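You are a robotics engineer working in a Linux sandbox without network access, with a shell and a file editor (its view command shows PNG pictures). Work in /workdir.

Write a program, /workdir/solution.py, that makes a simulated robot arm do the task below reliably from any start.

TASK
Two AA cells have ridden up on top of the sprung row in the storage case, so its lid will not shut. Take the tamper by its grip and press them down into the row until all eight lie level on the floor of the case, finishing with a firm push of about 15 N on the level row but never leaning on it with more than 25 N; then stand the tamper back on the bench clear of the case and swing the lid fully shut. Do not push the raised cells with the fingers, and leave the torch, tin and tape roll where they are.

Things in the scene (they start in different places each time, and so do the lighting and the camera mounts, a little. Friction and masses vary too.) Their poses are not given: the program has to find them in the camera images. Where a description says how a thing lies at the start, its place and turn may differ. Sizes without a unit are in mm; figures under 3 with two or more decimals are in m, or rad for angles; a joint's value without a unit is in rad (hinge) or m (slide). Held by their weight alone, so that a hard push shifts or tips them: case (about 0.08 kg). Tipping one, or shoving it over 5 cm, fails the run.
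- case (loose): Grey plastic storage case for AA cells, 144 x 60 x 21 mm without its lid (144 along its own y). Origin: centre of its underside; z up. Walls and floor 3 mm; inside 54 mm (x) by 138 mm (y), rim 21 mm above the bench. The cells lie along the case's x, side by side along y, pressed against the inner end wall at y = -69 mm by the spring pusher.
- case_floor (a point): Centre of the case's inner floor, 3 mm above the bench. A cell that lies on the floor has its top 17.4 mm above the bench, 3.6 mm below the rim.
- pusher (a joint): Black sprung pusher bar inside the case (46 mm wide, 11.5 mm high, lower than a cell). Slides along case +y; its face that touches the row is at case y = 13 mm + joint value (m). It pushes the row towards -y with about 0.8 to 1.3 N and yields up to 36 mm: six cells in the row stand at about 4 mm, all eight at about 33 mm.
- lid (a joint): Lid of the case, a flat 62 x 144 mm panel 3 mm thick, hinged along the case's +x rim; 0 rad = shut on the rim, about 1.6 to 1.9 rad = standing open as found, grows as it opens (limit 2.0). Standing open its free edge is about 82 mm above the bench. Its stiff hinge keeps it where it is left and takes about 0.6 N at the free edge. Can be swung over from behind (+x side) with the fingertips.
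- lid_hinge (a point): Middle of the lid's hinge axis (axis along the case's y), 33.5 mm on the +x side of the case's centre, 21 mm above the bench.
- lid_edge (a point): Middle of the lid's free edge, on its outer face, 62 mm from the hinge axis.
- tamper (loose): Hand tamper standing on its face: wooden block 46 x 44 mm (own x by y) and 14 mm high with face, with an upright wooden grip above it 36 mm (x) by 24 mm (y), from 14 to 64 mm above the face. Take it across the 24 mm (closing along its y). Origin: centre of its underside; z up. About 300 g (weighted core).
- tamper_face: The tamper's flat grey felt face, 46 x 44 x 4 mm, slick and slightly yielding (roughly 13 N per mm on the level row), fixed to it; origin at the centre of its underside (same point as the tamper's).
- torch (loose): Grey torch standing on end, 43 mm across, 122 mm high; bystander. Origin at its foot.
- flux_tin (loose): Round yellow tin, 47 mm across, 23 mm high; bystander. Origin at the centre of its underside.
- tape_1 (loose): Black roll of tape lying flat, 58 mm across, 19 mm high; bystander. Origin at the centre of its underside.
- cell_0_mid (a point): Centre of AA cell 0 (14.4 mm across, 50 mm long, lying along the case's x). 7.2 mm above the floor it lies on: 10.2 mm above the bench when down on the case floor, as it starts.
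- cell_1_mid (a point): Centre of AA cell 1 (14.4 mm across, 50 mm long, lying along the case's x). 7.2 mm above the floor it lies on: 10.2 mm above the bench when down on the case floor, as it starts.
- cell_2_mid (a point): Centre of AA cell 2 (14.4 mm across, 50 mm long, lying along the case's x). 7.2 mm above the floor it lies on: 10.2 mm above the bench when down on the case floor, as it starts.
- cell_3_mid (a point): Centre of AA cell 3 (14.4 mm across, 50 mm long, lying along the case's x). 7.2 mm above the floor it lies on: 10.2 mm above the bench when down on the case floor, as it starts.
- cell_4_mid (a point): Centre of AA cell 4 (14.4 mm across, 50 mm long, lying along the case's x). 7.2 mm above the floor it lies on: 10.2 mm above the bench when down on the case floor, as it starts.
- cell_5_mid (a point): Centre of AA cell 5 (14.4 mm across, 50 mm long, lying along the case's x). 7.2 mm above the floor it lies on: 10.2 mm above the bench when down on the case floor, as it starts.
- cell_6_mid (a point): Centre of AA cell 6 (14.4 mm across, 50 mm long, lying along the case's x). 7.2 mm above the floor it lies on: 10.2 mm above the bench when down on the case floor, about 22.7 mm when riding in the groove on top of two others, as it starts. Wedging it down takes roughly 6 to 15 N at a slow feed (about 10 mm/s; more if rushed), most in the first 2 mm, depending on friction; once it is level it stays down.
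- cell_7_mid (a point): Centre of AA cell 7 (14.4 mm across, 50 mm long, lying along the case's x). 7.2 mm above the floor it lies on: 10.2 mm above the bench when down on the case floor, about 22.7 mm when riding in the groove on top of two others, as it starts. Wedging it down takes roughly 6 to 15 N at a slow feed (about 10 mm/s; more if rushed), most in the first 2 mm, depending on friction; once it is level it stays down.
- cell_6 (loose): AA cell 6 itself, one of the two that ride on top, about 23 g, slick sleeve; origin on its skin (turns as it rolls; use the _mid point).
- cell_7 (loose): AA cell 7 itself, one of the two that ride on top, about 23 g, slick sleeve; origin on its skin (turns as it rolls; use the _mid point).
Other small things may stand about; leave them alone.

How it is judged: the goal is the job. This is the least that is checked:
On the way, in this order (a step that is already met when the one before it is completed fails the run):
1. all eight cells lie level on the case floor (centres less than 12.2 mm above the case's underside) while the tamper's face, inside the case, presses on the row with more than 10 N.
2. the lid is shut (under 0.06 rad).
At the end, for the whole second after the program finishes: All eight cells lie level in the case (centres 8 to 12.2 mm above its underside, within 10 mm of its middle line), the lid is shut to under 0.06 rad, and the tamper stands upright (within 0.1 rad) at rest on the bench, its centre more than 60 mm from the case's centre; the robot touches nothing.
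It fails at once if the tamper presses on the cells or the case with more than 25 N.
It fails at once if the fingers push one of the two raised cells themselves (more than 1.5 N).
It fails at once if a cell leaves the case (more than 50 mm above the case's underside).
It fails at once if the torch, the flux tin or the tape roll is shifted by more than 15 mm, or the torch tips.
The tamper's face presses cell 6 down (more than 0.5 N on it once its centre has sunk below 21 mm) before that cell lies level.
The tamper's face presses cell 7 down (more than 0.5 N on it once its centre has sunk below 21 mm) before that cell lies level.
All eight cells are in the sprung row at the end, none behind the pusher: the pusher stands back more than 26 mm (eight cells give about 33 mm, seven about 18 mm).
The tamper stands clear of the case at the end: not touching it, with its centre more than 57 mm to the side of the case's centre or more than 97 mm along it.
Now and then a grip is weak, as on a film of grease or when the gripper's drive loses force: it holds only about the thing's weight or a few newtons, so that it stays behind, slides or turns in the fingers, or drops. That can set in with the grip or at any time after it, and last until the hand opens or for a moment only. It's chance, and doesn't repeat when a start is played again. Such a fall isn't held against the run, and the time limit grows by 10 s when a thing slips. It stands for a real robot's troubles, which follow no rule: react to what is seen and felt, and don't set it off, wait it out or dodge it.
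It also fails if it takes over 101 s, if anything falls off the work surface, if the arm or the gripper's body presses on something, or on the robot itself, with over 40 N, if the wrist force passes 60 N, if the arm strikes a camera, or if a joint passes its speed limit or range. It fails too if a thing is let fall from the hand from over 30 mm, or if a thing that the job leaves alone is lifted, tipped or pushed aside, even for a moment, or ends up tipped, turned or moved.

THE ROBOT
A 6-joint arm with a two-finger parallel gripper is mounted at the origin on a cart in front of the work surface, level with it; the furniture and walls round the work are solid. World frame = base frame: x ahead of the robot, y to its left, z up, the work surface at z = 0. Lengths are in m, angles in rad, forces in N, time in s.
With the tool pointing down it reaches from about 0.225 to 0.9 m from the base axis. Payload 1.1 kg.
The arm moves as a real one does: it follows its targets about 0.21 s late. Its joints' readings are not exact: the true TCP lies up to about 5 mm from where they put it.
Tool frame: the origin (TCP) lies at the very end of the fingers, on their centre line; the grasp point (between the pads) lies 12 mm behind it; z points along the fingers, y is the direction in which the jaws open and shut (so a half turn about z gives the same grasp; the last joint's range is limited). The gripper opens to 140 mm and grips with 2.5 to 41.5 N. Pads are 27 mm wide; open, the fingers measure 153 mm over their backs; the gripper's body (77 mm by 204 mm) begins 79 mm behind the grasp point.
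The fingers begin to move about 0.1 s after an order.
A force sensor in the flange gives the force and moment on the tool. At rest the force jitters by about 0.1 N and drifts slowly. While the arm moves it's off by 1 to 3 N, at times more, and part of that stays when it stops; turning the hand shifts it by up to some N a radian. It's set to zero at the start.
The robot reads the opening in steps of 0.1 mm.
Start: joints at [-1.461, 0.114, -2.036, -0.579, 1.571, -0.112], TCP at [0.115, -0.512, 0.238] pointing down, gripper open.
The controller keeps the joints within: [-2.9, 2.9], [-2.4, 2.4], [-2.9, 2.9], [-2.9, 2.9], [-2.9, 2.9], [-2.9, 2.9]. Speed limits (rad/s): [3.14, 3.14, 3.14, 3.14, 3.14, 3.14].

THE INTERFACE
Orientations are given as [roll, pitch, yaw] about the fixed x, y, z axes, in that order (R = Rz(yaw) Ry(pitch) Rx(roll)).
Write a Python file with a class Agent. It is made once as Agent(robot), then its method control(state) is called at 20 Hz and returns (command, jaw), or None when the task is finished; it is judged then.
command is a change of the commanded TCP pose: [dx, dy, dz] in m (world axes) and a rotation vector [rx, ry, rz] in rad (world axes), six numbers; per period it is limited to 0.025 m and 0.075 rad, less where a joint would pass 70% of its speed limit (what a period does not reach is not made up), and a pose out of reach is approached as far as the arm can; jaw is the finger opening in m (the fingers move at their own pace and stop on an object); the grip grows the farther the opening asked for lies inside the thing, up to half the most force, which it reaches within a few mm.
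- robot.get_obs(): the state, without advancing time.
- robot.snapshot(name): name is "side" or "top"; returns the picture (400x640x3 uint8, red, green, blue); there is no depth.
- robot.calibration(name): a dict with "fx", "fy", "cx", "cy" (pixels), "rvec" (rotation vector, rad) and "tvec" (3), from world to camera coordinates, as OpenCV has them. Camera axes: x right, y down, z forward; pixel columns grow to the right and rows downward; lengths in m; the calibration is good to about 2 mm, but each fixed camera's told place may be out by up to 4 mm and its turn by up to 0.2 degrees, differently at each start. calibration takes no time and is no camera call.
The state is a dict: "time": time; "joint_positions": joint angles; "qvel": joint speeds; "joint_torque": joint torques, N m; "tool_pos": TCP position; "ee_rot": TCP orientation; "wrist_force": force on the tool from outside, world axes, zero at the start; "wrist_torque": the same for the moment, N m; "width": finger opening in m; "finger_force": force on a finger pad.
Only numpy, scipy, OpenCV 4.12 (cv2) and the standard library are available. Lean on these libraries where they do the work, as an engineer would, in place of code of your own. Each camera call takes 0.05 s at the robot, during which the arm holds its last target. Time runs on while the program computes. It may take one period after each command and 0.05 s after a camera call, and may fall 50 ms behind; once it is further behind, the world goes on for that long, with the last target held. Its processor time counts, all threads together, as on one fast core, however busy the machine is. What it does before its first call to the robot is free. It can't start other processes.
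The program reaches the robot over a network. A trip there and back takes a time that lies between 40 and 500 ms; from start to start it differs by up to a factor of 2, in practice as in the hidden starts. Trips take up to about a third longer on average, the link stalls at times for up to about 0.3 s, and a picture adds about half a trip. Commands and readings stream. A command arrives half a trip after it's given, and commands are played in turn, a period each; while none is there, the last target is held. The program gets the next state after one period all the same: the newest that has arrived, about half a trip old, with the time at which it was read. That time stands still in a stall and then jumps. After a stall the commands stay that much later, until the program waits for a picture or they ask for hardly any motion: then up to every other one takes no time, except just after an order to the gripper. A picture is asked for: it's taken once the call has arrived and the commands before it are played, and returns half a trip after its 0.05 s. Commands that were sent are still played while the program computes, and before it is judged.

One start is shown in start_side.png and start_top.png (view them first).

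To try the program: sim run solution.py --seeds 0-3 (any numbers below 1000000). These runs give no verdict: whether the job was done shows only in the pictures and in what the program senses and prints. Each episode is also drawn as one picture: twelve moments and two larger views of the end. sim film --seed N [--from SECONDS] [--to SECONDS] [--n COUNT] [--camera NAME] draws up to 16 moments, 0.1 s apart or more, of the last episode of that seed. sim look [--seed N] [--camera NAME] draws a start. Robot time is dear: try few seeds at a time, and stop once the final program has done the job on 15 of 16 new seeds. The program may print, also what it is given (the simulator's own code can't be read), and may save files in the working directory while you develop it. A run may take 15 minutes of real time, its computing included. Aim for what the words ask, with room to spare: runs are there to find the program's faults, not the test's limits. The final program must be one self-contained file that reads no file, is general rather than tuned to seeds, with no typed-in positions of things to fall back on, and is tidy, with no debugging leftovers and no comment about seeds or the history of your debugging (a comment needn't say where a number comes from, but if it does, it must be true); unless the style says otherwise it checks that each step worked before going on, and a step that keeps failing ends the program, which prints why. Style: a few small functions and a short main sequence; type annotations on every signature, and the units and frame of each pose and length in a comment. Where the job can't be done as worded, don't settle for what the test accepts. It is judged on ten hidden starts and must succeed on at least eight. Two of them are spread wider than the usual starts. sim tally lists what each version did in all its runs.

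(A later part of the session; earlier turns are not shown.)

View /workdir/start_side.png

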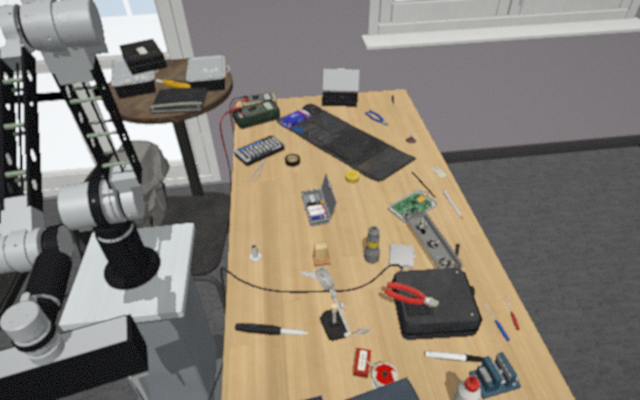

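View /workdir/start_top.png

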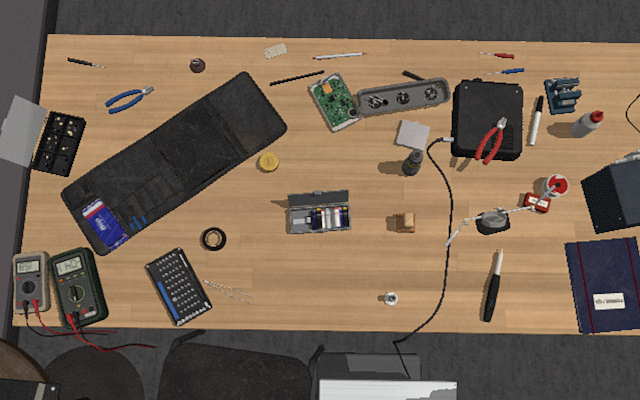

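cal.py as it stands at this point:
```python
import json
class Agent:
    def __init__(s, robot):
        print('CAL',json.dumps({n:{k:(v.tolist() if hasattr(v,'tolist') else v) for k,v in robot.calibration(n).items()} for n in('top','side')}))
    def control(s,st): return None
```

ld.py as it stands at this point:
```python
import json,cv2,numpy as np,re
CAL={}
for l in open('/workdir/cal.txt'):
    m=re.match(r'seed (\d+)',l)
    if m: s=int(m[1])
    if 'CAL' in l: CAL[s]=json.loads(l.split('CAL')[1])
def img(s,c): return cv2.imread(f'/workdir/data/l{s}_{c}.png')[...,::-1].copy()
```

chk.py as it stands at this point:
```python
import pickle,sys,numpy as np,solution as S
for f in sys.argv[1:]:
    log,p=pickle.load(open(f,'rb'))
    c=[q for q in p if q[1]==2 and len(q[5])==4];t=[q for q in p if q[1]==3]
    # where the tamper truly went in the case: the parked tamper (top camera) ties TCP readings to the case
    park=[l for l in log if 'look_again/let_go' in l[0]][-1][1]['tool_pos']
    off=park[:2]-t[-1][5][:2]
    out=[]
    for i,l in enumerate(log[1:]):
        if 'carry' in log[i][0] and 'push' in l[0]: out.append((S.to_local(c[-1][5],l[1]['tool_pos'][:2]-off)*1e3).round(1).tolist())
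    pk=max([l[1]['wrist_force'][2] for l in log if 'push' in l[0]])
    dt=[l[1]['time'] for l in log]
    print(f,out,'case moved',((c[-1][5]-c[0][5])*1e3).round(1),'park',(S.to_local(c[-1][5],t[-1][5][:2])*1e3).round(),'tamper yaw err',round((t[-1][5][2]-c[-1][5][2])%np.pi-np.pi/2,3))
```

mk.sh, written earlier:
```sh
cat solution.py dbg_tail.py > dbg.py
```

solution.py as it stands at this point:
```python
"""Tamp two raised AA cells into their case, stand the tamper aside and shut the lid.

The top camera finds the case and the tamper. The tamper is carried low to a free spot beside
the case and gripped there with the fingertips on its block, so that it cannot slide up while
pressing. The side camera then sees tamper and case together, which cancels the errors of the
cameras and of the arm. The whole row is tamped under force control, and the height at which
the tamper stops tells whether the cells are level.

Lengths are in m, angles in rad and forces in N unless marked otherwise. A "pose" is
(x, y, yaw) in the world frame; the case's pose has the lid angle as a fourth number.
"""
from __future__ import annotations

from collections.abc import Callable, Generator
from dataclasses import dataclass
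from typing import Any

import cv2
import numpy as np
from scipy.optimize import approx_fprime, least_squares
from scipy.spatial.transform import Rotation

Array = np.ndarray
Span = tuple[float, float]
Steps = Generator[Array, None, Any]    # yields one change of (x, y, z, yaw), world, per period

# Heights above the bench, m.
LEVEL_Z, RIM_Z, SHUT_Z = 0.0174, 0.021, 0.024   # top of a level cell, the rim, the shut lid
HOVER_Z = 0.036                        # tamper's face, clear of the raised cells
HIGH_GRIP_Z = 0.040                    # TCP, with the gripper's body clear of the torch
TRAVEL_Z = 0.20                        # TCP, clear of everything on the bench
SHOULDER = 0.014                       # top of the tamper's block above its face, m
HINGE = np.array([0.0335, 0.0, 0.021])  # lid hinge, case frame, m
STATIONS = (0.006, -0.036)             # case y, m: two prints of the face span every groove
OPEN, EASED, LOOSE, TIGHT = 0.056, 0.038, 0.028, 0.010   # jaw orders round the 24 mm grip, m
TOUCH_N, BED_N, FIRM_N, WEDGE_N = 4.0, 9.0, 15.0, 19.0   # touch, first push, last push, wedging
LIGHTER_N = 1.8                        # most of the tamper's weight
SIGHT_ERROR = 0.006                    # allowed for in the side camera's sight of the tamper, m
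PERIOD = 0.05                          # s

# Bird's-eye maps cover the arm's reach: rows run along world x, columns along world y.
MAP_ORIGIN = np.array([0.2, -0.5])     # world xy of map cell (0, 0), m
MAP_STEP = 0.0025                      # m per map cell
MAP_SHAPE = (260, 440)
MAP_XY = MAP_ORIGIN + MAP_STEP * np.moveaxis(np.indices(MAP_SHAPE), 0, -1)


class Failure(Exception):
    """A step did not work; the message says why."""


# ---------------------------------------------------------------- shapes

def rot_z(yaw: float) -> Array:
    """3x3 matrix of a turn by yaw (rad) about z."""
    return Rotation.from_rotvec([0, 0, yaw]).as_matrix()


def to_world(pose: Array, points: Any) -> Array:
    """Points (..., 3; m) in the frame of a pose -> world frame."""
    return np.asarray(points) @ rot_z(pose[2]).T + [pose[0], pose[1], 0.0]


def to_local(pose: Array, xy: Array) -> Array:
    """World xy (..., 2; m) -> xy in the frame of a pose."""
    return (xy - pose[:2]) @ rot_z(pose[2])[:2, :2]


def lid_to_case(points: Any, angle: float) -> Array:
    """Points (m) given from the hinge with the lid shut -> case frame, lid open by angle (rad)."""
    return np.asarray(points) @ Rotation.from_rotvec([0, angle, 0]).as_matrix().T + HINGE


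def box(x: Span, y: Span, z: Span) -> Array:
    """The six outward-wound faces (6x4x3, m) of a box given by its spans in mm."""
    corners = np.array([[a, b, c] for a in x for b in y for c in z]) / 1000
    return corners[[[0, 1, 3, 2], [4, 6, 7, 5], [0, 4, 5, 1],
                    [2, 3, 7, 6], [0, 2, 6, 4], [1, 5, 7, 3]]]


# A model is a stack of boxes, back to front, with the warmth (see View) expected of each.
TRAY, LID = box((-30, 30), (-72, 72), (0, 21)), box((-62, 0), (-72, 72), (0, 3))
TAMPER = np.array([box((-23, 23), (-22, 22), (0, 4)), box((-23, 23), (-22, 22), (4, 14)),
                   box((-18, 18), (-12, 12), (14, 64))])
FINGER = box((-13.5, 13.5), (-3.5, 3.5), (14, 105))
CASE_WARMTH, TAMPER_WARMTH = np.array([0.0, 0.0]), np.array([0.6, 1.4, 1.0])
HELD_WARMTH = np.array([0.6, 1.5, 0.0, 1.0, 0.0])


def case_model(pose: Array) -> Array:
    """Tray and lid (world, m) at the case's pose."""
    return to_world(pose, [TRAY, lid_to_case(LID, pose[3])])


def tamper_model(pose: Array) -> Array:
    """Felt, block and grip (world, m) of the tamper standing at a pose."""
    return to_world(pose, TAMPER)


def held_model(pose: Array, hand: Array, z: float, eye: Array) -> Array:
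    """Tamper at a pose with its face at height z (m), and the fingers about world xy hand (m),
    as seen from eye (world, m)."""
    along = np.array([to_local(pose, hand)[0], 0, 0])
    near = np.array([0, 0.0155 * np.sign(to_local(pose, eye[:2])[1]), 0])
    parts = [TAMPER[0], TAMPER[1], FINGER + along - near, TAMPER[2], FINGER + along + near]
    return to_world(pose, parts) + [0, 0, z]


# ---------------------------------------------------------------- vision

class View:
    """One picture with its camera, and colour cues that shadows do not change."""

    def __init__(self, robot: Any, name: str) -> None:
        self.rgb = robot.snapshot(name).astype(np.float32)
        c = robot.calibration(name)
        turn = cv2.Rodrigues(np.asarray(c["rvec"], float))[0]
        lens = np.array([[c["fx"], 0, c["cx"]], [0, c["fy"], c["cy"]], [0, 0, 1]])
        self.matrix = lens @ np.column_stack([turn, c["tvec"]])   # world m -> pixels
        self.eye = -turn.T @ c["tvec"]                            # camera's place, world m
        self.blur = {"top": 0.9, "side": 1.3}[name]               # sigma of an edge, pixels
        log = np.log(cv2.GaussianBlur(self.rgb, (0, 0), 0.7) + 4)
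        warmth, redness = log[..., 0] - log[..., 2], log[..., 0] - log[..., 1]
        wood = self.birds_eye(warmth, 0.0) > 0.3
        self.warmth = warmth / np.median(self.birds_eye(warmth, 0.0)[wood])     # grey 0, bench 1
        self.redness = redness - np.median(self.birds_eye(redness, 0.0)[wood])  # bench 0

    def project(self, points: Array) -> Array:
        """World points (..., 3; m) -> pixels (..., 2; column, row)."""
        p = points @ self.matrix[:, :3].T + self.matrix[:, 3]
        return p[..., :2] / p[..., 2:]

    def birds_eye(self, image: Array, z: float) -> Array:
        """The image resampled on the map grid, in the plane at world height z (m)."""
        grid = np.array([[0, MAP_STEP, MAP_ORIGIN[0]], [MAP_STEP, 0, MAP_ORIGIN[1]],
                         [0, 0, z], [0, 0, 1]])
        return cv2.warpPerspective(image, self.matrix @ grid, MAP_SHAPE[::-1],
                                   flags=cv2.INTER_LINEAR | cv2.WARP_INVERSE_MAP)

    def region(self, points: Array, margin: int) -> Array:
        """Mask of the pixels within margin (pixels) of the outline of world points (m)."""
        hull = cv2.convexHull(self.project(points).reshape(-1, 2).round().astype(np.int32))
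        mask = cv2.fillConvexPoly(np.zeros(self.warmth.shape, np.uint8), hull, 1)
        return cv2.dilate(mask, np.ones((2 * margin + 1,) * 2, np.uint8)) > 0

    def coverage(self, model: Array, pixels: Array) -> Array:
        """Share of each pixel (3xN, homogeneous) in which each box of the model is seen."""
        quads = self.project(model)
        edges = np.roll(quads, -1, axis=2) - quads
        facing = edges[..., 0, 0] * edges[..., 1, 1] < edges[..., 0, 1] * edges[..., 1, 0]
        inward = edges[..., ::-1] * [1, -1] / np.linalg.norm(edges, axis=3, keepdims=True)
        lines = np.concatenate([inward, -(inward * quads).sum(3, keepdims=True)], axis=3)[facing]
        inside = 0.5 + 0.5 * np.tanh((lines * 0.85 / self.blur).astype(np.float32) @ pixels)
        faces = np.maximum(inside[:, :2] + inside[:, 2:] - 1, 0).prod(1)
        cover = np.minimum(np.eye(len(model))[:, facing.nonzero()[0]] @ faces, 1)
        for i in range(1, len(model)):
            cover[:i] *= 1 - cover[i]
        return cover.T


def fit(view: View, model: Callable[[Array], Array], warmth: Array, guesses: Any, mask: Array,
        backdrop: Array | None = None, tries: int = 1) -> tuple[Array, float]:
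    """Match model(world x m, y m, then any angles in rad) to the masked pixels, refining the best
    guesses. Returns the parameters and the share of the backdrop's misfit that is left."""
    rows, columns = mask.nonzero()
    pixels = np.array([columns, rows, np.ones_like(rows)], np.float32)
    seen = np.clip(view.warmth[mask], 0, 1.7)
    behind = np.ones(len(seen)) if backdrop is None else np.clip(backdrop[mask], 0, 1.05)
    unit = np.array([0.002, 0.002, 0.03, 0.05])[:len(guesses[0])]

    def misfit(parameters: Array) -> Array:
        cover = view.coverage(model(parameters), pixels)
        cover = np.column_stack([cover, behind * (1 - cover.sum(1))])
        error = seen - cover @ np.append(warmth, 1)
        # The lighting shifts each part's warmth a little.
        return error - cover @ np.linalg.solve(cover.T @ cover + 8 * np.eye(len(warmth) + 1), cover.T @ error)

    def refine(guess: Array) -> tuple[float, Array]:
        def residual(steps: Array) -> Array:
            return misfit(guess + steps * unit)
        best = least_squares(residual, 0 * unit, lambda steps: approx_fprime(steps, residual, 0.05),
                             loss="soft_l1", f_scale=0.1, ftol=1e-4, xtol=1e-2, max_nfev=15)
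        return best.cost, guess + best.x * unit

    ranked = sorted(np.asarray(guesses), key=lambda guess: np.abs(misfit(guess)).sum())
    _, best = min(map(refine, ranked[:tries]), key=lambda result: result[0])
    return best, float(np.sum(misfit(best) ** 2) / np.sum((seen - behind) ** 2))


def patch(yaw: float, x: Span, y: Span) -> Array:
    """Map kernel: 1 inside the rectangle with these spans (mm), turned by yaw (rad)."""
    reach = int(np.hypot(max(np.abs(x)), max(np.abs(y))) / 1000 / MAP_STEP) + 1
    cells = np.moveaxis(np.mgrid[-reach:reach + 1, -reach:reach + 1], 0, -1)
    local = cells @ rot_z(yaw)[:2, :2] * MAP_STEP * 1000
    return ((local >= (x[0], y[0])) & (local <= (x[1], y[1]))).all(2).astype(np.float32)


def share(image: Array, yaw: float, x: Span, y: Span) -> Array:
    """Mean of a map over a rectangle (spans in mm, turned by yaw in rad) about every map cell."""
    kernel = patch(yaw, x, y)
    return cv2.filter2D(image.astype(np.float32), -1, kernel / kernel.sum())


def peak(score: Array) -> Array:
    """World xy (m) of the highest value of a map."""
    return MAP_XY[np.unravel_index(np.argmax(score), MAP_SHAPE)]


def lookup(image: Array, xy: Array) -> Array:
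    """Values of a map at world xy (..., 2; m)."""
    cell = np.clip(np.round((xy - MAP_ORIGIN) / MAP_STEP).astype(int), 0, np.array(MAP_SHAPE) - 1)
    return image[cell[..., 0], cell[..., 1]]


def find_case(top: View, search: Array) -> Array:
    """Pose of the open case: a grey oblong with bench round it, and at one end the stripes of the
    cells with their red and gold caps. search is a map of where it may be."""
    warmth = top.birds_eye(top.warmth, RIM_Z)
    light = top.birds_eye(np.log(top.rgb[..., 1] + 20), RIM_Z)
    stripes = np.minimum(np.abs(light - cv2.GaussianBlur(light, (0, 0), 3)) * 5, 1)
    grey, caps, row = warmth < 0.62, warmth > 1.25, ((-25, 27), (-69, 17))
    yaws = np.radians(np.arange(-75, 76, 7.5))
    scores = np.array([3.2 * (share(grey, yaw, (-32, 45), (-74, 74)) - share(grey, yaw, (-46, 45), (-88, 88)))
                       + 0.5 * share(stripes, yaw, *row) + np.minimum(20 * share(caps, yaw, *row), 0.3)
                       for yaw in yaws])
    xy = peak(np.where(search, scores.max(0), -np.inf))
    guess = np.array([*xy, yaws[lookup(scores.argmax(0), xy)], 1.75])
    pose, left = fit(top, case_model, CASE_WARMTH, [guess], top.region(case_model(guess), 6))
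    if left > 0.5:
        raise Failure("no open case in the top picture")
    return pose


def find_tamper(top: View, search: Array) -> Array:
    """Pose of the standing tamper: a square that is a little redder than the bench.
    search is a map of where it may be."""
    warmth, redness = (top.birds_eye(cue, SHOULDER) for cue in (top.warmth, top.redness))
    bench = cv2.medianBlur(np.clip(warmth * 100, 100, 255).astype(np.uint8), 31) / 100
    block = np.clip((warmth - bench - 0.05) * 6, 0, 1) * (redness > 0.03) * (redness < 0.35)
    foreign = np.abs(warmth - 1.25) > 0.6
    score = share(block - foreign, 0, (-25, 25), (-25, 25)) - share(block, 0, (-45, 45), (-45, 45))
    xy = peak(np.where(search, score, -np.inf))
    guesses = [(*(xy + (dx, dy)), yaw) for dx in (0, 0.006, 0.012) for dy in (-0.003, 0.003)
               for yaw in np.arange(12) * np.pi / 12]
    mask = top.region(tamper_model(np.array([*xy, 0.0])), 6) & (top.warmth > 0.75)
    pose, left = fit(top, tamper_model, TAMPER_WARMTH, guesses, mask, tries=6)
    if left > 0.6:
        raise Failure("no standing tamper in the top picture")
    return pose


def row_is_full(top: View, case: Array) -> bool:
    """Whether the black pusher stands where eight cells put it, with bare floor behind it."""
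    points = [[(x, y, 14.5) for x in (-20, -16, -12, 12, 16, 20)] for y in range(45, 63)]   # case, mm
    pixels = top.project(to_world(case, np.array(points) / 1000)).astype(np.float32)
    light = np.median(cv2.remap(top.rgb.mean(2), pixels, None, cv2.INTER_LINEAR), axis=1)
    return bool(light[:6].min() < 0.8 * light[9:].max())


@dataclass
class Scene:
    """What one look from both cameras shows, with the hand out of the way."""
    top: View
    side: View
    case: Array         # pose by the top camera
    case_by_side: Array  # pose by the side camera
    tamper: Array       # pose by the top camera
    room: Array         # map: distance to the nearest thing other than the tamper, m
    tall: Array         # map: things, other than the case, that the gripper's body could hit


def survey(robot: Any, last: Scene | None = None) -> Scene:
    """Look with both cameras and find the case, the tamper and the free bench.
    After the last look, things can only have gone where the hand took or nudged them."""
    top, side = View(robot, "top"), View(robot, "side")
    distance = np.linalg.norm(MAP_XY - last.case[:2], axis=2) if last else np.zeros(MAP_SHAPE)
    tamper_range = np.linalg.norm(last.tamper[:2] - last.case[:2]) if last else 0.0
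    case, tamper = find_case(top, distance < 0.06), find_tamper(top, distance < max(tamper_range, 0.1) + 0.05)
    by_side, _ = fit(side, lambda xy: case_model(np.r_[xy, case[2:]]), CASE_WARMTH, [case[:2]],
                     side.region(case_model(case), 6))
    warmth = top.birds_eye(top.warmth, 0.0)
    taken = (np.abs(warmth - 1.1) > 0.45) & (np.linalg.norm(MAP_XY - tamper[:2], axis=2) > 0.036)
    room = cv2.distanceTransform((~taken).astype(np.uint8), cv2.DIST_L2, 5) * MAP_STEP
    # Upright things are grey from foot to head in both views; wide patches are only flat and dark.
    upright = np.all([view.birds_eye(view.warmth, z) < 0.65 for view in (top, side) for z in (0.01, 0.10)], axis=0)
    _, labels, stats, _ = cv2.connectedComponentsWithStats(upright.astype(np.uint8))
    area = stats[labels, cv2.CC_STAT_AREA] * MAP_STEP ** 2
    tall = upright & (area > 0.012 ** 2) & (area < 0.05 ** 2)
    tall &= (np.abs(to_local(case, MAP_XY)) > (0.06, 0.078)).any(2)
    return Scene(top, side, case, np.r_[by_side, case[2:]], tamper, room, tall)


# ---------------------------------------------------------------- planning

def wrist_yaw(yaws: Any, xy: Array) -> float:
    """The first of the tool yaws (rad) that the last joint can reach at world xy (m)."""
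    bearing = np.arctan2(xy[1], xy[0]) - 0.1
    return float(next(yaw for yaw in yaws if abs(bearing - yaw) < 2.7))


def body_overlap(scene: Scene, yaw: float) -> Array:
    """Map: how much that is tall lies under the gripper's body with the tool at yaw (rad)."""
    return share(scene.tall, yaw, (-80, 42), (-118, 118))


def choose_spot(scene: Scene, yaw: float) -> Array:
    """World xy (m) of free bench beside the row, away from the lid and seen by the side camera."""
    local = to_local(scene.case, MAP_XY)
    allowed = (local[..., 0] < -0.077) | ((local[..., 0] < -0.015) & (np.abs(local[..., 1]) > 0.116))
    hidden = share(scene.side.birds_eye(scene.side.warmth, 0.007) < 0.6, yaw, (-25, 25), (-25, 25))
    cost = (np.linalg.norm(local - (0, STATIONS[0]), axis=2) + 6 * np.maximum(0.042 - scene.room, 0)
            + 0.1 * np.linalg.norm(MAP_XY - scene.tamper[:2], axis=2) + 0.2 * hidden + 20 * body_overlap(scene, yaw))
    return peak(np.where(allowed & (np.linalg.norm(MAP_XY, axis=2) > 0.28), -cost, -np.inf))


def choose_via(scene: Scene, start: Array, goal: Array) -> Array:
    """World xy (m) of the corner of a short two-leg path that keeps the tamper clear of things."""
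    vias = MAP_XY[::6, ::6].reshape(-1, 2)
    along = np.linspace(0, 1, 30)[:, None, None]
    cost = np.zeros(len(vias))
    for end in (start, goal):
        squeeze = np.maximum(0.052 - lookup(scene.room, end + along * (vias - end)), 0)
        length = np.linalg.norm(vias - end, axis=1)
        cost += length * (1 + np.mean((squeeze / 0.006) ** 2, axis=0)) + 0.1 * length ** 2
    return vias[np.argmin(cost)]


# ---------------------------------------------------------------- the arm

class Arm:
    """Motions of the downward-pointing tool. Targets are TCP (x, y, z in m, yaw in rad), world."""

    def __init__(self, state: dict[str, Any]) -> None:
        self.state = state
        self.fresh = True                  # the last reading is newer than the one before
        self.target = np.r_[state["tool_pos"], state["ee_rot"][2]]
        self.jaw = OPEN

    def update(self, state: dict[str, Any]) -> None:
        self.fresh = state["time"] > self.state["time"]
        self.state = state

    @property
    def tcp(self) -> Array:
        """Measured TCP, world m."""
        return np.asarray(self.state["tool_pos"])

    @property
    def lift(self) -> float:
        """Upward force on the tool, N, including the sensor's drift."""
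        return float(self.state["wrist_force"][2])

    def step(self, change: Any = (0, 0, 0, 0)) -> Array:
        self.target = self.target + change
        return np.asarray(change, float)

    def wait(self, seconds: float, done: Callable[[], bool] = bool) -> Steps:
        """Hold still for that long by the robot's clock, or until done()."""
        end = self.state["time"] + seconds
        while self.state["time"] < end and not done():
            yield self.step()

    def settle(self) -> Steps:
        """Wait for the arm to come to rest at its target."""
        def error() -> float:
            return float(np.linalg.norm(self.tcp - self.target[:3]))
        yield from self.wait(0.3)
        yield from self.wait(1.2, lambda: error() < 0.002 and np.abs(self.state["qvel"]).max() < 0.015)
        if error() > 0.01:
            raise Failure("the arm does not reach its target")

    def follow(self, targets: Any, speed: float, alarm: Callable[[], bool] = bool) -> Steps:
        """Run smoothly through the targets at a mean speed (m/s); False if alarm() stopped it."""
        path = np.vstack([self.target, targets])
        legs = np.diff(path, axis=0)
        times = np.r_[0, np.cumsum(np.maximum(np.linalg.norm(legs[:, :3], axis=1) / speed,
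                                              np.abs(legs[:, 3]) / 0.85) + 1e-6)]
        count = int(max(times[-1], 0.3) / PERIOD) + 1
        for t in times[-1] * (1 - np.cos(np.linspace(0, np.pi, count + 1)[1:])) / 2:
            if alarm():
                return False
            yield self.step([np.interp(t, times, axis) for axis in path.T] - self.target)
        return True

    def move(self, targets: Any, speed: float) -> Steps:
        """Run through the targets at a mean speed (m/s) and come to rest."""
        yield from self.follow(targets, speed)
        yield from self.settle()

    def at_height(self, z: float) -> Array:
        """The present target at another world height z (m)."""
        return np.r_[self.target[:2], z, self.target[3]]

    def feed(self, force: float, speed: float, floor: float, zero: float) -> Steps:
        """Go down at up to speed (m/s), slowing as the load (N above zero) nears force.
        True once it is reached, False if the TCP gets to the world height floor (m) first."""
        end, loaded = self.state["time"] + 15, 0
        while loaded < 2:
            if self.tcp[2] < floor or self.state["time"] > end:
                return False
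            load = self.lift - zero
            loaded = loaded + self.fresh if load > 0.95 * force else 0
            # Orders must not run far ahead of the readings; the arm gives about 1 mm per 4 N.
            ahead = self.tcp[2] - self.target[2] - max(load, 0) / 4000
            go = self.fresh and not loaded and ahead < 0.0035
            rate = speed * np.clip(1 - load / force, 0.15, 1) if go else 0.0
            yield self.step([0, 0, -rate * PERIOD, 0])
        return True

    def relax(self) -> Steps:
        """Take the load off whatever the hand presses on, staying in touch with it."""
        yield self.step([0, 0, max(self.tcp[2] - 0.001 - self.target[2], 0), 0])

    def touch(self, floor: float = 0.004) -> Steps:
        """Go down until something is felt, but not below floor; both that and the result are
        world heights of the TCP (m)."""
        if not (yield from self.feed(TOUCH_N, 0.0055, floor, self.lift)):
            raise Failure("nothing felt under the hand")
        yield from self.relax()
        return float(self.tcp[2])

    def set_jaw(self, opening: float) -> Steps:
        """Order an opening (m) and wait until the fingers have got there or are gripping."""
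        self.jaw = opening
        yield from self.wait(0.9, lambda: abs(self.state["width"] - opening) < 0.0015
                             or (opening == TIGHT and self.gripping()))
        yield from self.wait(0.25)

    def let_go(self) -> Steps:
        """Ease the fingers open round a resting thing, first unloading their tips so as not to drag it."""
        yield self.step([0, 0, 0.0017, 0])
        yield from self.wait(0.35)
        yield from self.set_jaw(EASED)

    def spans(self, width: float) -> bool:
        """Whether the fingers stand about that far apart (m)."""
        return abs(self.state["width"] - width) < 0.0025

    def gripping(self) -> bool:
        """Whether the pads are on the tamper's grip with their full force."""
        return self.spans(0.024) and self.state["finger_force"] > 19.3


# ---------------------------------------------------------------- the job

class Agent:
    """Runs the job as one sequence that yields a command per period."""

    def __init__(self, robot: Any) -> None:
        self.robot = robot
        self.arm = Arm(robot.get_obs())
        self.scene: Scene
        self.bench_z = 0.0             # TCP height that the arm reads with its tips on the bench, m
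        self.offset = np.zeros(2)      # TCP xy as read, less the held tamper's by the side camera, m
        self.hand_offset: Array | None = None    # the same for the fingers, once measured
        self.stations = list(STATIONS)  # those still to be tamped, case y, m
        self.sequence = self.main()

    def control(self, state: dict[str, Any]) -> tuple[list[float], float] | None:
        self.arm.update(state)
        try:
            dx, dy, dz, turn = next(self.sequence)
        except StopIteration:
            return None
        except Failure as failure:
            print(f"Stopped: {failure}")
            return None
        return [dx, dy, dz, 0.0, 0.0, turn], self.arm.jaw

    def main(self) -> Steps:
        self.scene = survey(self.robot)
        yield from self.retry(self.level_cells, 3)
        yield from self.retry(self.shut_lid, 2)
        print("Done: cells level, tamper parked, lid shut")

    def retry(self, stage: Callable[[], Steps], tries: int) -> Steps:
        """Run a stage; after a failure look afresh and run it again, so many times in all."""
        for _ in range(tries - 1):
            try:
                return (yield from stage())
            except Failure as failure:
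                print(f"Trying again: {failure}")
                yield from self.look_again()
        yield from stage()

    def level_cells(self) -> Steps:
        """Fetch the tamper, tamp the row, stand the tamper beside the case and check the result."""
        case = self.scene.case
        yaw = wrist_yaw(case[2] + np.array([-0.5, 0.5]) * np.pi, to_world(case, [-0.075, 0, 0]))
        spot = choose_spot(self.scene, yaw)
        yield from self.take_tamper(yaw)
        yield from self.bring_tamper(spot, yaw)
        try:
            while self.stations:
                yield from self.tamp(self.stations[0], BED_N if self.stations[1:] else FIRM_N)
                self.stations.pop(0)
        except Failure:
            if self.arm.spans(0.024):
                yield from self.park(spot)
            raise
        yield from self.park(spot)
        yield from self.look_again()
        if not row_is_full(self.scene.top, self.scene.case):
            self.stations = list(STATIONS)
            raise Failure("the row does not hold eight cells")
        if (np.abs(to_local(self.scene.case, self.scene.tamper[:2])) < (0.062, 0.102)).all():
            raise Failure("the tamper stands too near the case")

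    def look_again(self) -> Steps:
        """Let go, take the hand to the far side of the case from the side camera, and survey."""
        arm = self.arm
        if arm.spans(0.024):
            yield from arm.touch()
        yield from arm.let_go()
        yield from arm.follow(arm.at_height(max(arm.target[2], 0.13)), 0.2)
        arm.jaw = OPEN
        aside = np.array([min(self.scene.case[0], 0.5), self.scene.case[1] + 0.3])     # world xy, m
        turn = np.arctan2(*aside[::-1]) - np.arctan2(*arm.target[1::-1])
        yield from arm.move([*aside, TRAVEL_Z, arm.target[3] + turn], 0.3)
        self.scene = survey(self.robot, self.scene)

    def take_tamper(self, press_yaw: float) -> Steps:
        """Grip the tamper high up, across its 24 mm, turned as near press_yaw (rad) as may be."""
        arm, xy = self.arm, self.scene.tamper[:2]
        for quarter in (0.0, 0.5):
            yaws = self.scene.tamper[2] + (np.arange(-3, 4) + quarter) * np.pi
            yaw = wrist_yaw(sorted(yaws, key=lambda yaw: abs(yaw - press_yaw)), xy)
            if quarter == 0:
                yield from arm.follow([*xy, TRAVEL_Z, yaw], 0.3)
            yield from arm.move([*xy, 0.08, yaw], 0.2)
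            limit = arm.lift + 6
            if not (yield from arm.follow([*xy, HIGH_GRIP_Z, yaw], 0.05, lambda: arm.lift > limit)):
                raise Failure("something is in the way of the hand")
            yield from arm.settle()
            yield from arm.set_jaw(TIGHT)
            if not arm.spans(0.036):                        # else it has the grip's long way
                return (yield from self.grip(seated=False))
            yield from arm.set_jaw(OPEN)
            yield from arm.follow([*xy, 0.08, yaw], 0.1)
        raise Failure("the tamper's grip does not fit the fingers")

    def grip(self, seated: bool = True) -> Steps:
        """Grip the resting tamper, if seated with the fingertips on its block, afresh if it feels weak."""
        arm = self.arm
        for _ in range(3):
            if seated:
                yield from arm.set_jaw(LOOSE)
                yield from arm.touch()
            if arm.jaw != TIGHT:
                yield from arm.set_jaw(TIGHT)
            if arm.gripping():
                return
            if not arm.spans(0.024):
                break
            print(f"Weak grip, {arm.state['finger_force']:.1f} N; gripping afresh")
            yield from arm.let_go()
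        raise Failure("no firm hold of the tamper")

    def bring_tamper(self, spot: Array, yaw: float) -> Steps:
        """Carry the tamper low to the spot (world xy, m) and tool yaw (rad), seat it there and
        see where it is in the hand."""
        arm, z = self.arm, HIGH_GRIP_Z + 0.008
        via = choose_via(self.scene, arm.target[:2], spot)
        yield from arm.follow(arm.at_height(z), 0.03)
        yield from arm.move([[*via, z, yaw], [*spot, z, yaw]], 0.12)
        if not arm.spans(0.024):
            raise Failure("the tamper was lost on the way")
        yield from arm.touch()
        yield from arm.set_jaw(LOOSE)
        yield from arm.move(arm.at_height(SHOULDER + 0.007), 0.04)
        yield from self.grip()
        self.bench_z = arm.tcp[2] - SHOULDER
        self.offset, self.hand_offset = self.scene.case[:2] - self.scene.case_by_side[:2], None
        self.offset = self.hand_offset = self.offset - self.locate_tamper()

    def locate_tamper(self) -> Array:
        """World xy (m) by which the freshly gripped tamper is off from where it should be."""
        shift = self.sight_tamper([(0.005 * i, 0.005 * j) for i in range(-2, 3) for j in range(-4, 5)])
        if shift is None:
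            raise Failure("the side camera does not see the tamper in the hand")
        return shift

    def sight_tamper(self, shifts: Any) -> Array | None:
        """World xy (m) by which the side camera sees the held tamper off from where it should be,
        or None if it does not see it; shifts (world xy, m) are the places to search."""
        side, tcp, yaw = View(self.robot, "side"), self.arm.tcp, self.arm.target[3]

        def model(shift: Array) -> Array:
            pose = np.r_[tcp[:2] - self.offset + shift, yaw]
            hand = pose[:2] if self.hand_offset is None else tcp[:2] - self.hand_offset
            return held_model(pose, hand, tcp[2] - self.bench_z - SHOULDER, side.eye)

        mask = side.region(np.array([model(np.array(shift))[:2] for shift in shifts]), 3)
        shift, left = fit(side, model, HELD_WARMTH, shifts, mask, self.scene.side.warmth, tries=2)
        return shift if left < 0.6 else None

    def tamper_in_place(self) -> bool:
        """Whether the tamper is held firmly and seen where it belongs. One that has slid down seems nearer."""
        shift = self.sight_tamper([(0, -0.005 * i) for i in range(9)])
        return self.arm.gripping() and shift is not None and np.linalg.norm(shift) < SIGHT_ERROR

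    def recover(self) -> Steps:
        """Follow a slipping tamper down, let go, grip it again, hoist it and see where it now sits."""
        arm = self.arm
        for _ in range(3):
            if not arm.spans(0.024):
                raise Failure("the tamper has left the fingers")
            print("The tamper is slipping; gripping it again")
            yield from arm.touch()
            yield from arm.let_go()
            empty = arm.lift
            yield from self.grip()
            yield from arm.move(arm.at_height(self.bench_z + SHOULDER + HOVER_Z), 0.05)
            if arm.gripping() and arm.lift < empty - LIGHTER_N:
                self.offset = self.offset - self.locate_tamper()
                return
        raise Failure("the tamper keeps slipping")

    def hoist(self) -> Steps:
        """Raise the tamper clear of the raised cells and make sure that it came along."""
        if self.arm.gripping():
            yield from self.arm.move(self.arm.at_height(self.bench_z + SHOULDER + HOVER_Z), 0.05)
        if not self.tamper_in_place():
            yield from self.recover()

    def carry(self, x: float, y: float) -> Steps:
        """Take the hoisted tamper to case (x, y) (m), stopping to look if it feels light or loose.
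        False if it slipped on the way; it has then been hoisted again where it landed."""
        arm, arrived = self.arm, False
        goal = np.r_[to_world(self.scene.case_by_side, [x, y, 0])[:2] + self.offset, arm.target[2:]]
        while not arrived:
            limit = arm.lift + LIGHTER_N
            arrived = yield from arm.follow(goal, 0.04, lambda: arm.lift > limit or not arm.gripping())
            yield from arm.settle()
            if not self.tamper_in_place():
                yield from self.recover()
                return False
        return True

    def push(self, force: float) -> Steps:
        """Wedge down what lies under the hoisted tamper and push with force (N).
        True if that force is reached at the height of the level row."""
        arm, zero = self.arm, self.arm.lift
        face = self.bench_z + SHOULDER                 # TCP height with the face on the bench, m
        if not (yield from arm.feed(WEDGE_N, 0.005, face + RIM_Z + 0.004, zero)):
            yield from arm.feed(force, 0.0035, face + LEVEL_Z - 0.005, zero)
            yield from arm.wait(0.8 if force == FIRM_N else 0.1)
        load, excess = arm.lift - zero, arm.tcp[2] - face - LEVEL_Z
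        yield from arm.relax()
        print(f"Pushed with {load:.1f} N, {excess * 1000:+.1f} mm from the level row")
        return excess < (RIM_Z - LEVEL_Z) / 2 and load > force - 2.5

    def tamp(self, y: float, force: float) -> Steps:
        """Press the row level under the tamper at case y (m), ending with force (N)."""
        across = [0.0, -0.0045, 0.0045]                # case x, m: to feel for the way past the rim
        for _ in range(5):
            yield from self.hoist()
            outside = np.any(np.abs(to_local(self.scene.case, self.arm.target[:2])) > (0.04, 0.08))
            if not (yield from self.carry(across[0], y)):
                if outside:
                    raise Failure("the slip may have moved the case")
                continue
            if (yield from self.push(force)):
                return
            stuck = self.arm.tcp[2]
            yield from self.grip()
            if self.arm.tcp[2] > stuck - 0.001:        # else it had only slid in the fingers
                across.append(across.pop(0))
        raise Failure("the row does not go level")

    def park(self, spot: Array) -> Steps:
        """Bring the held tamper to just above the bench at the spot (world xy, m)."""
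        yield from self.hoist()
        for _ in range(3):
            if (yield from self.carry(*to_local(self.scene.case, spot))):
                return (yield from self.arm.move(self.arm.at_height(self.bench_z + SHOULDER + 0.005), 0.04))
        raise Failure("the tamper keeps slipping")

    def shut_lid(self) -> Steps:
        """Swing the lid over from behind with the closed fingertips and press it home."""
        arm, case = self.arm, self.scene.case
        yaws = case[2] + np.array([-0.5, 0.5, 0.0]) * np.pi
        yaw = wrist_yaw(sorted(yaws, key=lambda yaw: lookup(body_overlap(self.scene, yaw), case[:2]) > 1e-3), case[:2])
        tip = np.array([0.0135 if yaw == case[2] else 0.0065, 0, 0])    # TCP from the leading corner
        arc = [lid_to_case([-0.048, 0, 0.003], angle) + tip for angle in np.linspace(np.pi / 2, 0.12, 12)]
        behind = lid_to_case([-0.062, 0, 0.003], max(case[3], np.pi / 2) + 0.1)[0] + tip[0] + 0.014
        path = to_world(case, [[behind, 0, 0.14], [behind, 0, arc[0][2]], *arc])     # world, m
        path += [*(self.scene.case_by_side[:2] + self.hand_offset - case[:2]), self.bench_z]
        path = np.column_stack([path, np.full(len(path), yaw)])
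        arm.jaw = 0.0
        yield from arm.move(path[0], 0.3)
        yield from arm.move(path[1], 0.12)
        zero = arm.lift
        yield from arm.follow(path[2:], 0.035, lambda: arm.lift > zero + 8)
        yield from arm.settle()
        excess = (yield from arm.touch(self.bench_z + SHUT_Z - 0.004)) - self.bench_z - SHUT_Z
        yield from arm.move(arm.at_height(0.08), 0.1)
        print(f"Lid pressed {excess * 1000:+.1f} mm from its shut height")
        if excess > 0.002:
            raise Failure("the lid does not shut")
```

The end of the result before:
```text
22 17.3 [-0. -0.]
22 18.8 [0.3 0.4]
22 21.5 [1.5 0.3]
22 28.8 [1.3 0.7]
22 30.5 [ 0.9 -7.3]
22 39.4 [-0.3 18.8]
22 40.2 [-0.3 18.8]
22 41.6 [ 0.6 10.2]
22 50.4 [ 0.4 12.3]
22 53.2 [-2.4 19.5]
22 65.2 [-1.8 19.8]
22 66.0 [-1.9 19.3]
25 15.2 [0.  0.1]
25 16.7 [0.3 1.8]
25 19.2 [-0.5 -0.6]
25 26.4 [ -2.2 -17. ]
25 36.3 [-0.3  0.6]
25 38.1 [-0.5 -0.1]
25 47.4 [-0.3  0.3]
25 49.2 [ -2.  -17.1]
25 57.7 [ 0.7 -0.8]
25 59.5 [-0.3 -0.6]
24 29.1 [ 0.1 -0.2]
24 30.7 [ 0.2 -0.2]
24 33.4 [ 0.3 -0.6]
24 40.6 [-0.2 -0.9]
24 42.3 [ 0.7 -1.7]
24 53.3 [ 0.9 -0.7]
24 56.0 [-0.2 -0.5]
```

```bash
cd /workdir; python - <<'E'
s=open('solution.py').read()
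a="        return self.arm.gripping() and shift is not None and np.linalg.norm(shift) < SIGHT_ERROR\n"
assert a in s
s=s.replace(a,'''        leeway = SIGHT_ERROR + np.linalg.norm(self.offset - self.hand_offset) / 3   # fingers hide more of it
        return self.arm.gripping() and shift is not None and np.linalg.norm(shift) < leeway
''')
open('solution.py','w').write(s)
E
for s in 29 32 35 49 54 67 71 72; do sim run cal.py --seeds $s >> cal.txt; done
cat > t11.py <<'E'
from ld import *
import solution as S
class R:
    def __init__(s,k): s.k=k
    def snapshot(s,n): return img(s.k,n)
    def calibration(s,n): return CAL[s.k][n]
out=[]
for s in (0,2,20,29,32,35,49,54,67,71,72):
    sc=S.survey(R(s));print(s,sc.tamper.round(3),(S.to_local(sc.tamper,np.array([.505,-.225]))*1e3).round())
for z in (.11,.12,.13,.14,.15,.16):
    acc=0
    for s in range(20):
        T=S.View(R(s),'top');D=S.View(R(s),'side');acc=acc+((T.birds_eye(T.warmth,z)<.6)&(D.birds_eye(D.warmth,z)<.6))
    m=(acc>10)&(np.linalg.norm(S.MAP_XY-(.5,-.22),axis=2)<.07);p=S.MAP_XY[m];print(z,m.sum(),p.min(0),p.max(0))
v=img(3,'side')[255:345,290:380];u=img(3,'top')[170:260,440:530]
cv2.imwrite('z.png',cv2.resize(np.hstack([v,u])[...,::-1],None,fx=7,fy=7,interpolation=cv2.INTER_CUBIC))
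E
python t11.py
```

View /workdir/z.png

```text
0 [ 0.497 -0.097  2.513] [-82.  99.]
2 [ 0.557 -0.106  2.89 ] [ 21. 128.]
20 [ 0.493 -0.084  0.083] [  -0. -141.]
29 [ 0.589 -0.147  2.114] [-23. 112.]
32 [ 0.591 -0.167  1.384] [-73.  73.]
35 [ 0.566 -0.132  1.427] [-101.   47.]
49 [ 0.405 -0.153  0.966] [  -2. -123.]
54 [ 0.582 -0.124  1.78 ] [-83.  96.]
67 [ 0.578 -0.124  1.722] [-89.  88.]
71 [ 0.59  -0.113  1.202] [-135.   39.]
72 [ 0.577 -0.151  1.359] [-87.  55.]
0.11 260 [ 0.495 -0.28 ] [ 0.5375 -0.165 ]
0.12 285 [ 0.49 -0.28] [ 0.5375 -0.1775]
0.13 316 [ 0.4825 -0.2575] [ 0.53  -0.185]
0.14 313 [ 0.4775 -0.26  ] [ 0.5275 -0.1875]
0.15 274 [ 0.4775 -0.2475] [ 0.525 -0.195]
0.16 224 [ 0.48 -0.25] [ 0.525  -0.2025]
```

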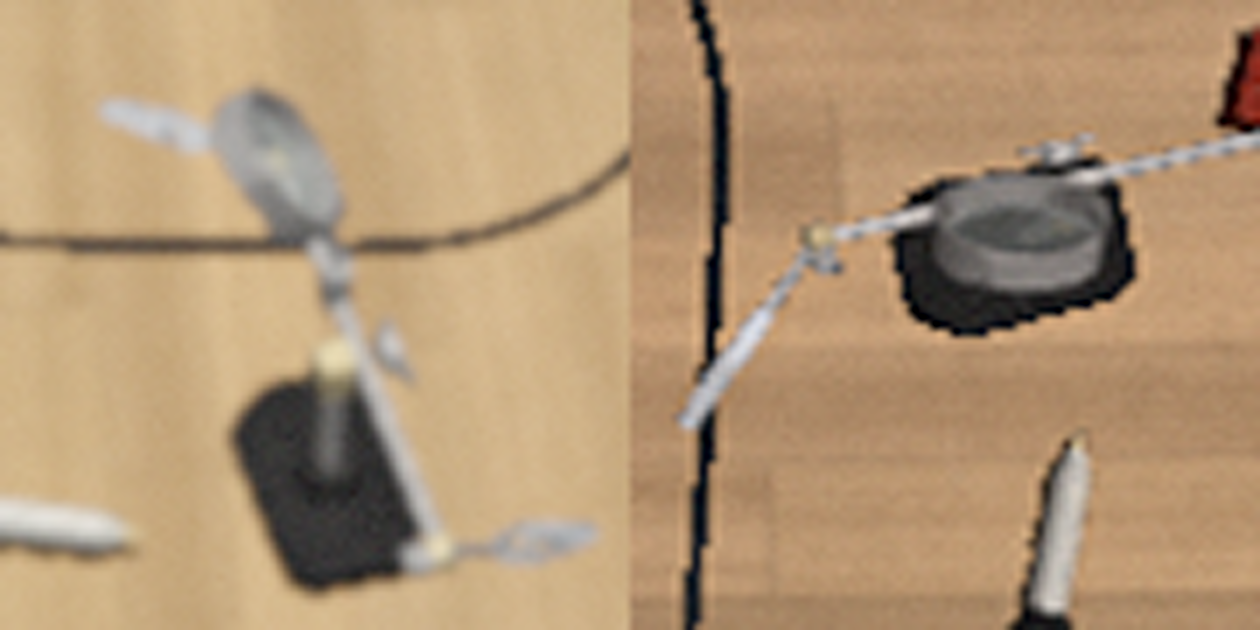

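```bash
cd /workdir; sh mk.sh; rm data/run_*; for s in 29 49 32; do sim run dbg.py --seeds $s | grep -v fit5; done; python chk.py data/run_*; for f in data/run_*; do python - $f <<'E'
import pickle,sys,numpy as np
log,p=pickle.load(open(sys.argv[1],'rb'))
F=np.array([l[1]['wrist_force'] for l in log if 'take_tamper' in l[0] or 'bring_tamper/move' in l[0]]);print(F.min(0).round(1),F.max(0).round(1))
E
done
```

```text
seed 29: ran (67.28 s, 1.14 s of it while the program computed)
  peaks (forces smoothed over 0.04 s; joint_speed as a share of its limit): {'wrist_N': 18.21, 'joint_speed': 0.35}
  printed:
    0.0 fit2 [426.0, 226.6, -186.6, 1647.0] 0.09
    0.0 fit3 [589.0, -146.9, 2114.1] 0.09
    0.0 fit2 [428.5, 232.5] 0.12
    Weak grip, 8.6 N; gripping afresh
    Pushed with 12.0 N, -0.7 mm from the level row
    Pushed with 15.4 N, -0.7 mm from the level row
    54.9 fit2 [426.0, 226.6, -187.1, 1647.1] 0.1
    54.9 fit3 [350.0, 240.2, 1391.2] 0.04
    54.9 fit2 [428.8, 232.8] 0.09
    Lid pressed -0.6 mm from its shut height
    Done: cells level, tamper parked, lid shut
    bench_z -1.0 offset [ -1.2 -10.1]
seed 29 drawn, picture: /workdir/pics/film_63_29.png
1 run
seed 49: stopped at 5.00 s: the arm or the gripper's body pressed on something with over 40 N (gripper body/arm wrist3 on helping_hand_c0) (5.0 s, 0.57 s of it while the program computed)
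  peaks (forces smoothed over 0.04 s; joint_speed as a share of its limit): {'wrist_N': 40.6, 'joint_speed': 0.58}
  printed:
    0.0 fit2 [521.7, 125.2, 94.0, 1817.0] 0.09
    0.0 fit3 [405.1, -153.2, 982.2] 0.11
    0.0 fit2 [523.5, 130.9] 0.09
seed 49 drawn, picture: /workdir/pics/film_64_49.png
1 run
seed 32: ran (64.65 s, 1.09 s of it while the program computed)
  peaks (forces smoothed over 0.04 s; joint_speed as a share of its limit): {'wrist_N': 11.61, 'joint_speed': 0.39}
  printed:
    0.0 fit2 [567.5, 313.9, -146.1, 1816.1] 0.08
    0.0 fit3 [590.5, -166.4, 1388.9] 0.18
    0.0 fit2 [567.0, 317.5] 0.14
    Pushed with 9.6 N, -0.6 mm from the level row
    Pushed with 14.7 N, -0.6 mm from the level row
    52.7 fit2 [567.5, 313.9, -146.3, 1814.9] 0.1
    52.7 fit3 [489.0, 316.3, 1410.2] 0.1
    52.7 fit2 [566.9, 317.5] 0.17
    Lid pressed -0.5 mm from its shut height
    Done: cells level, tamper parked, lid shut
    bench_z -1.5 offset [-0.8 -7.8]
seed 32 drawn, picture: /workdir/pics/film_65_32.png
1 run
data/run_426.pkl [[-0.8, 6.2], [0.1, -35.1]] case moved [-0.  -0.  -0.6  0.1] park [-77.  -1.] tamper yaw err 0.008
data/run_567.pkl [[-1.3, 4.7], [-0.7, -36.5]] case moved [ 0.  -0.  -0.1 -1.2] park [-78.  -9.] tamper yaw err -0.014
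[-2.9 -3.6 -4.4] [6.5 5.1 8.8]
[-3.2 -2.  -3.9] [1.4 1.5 2. ]
```

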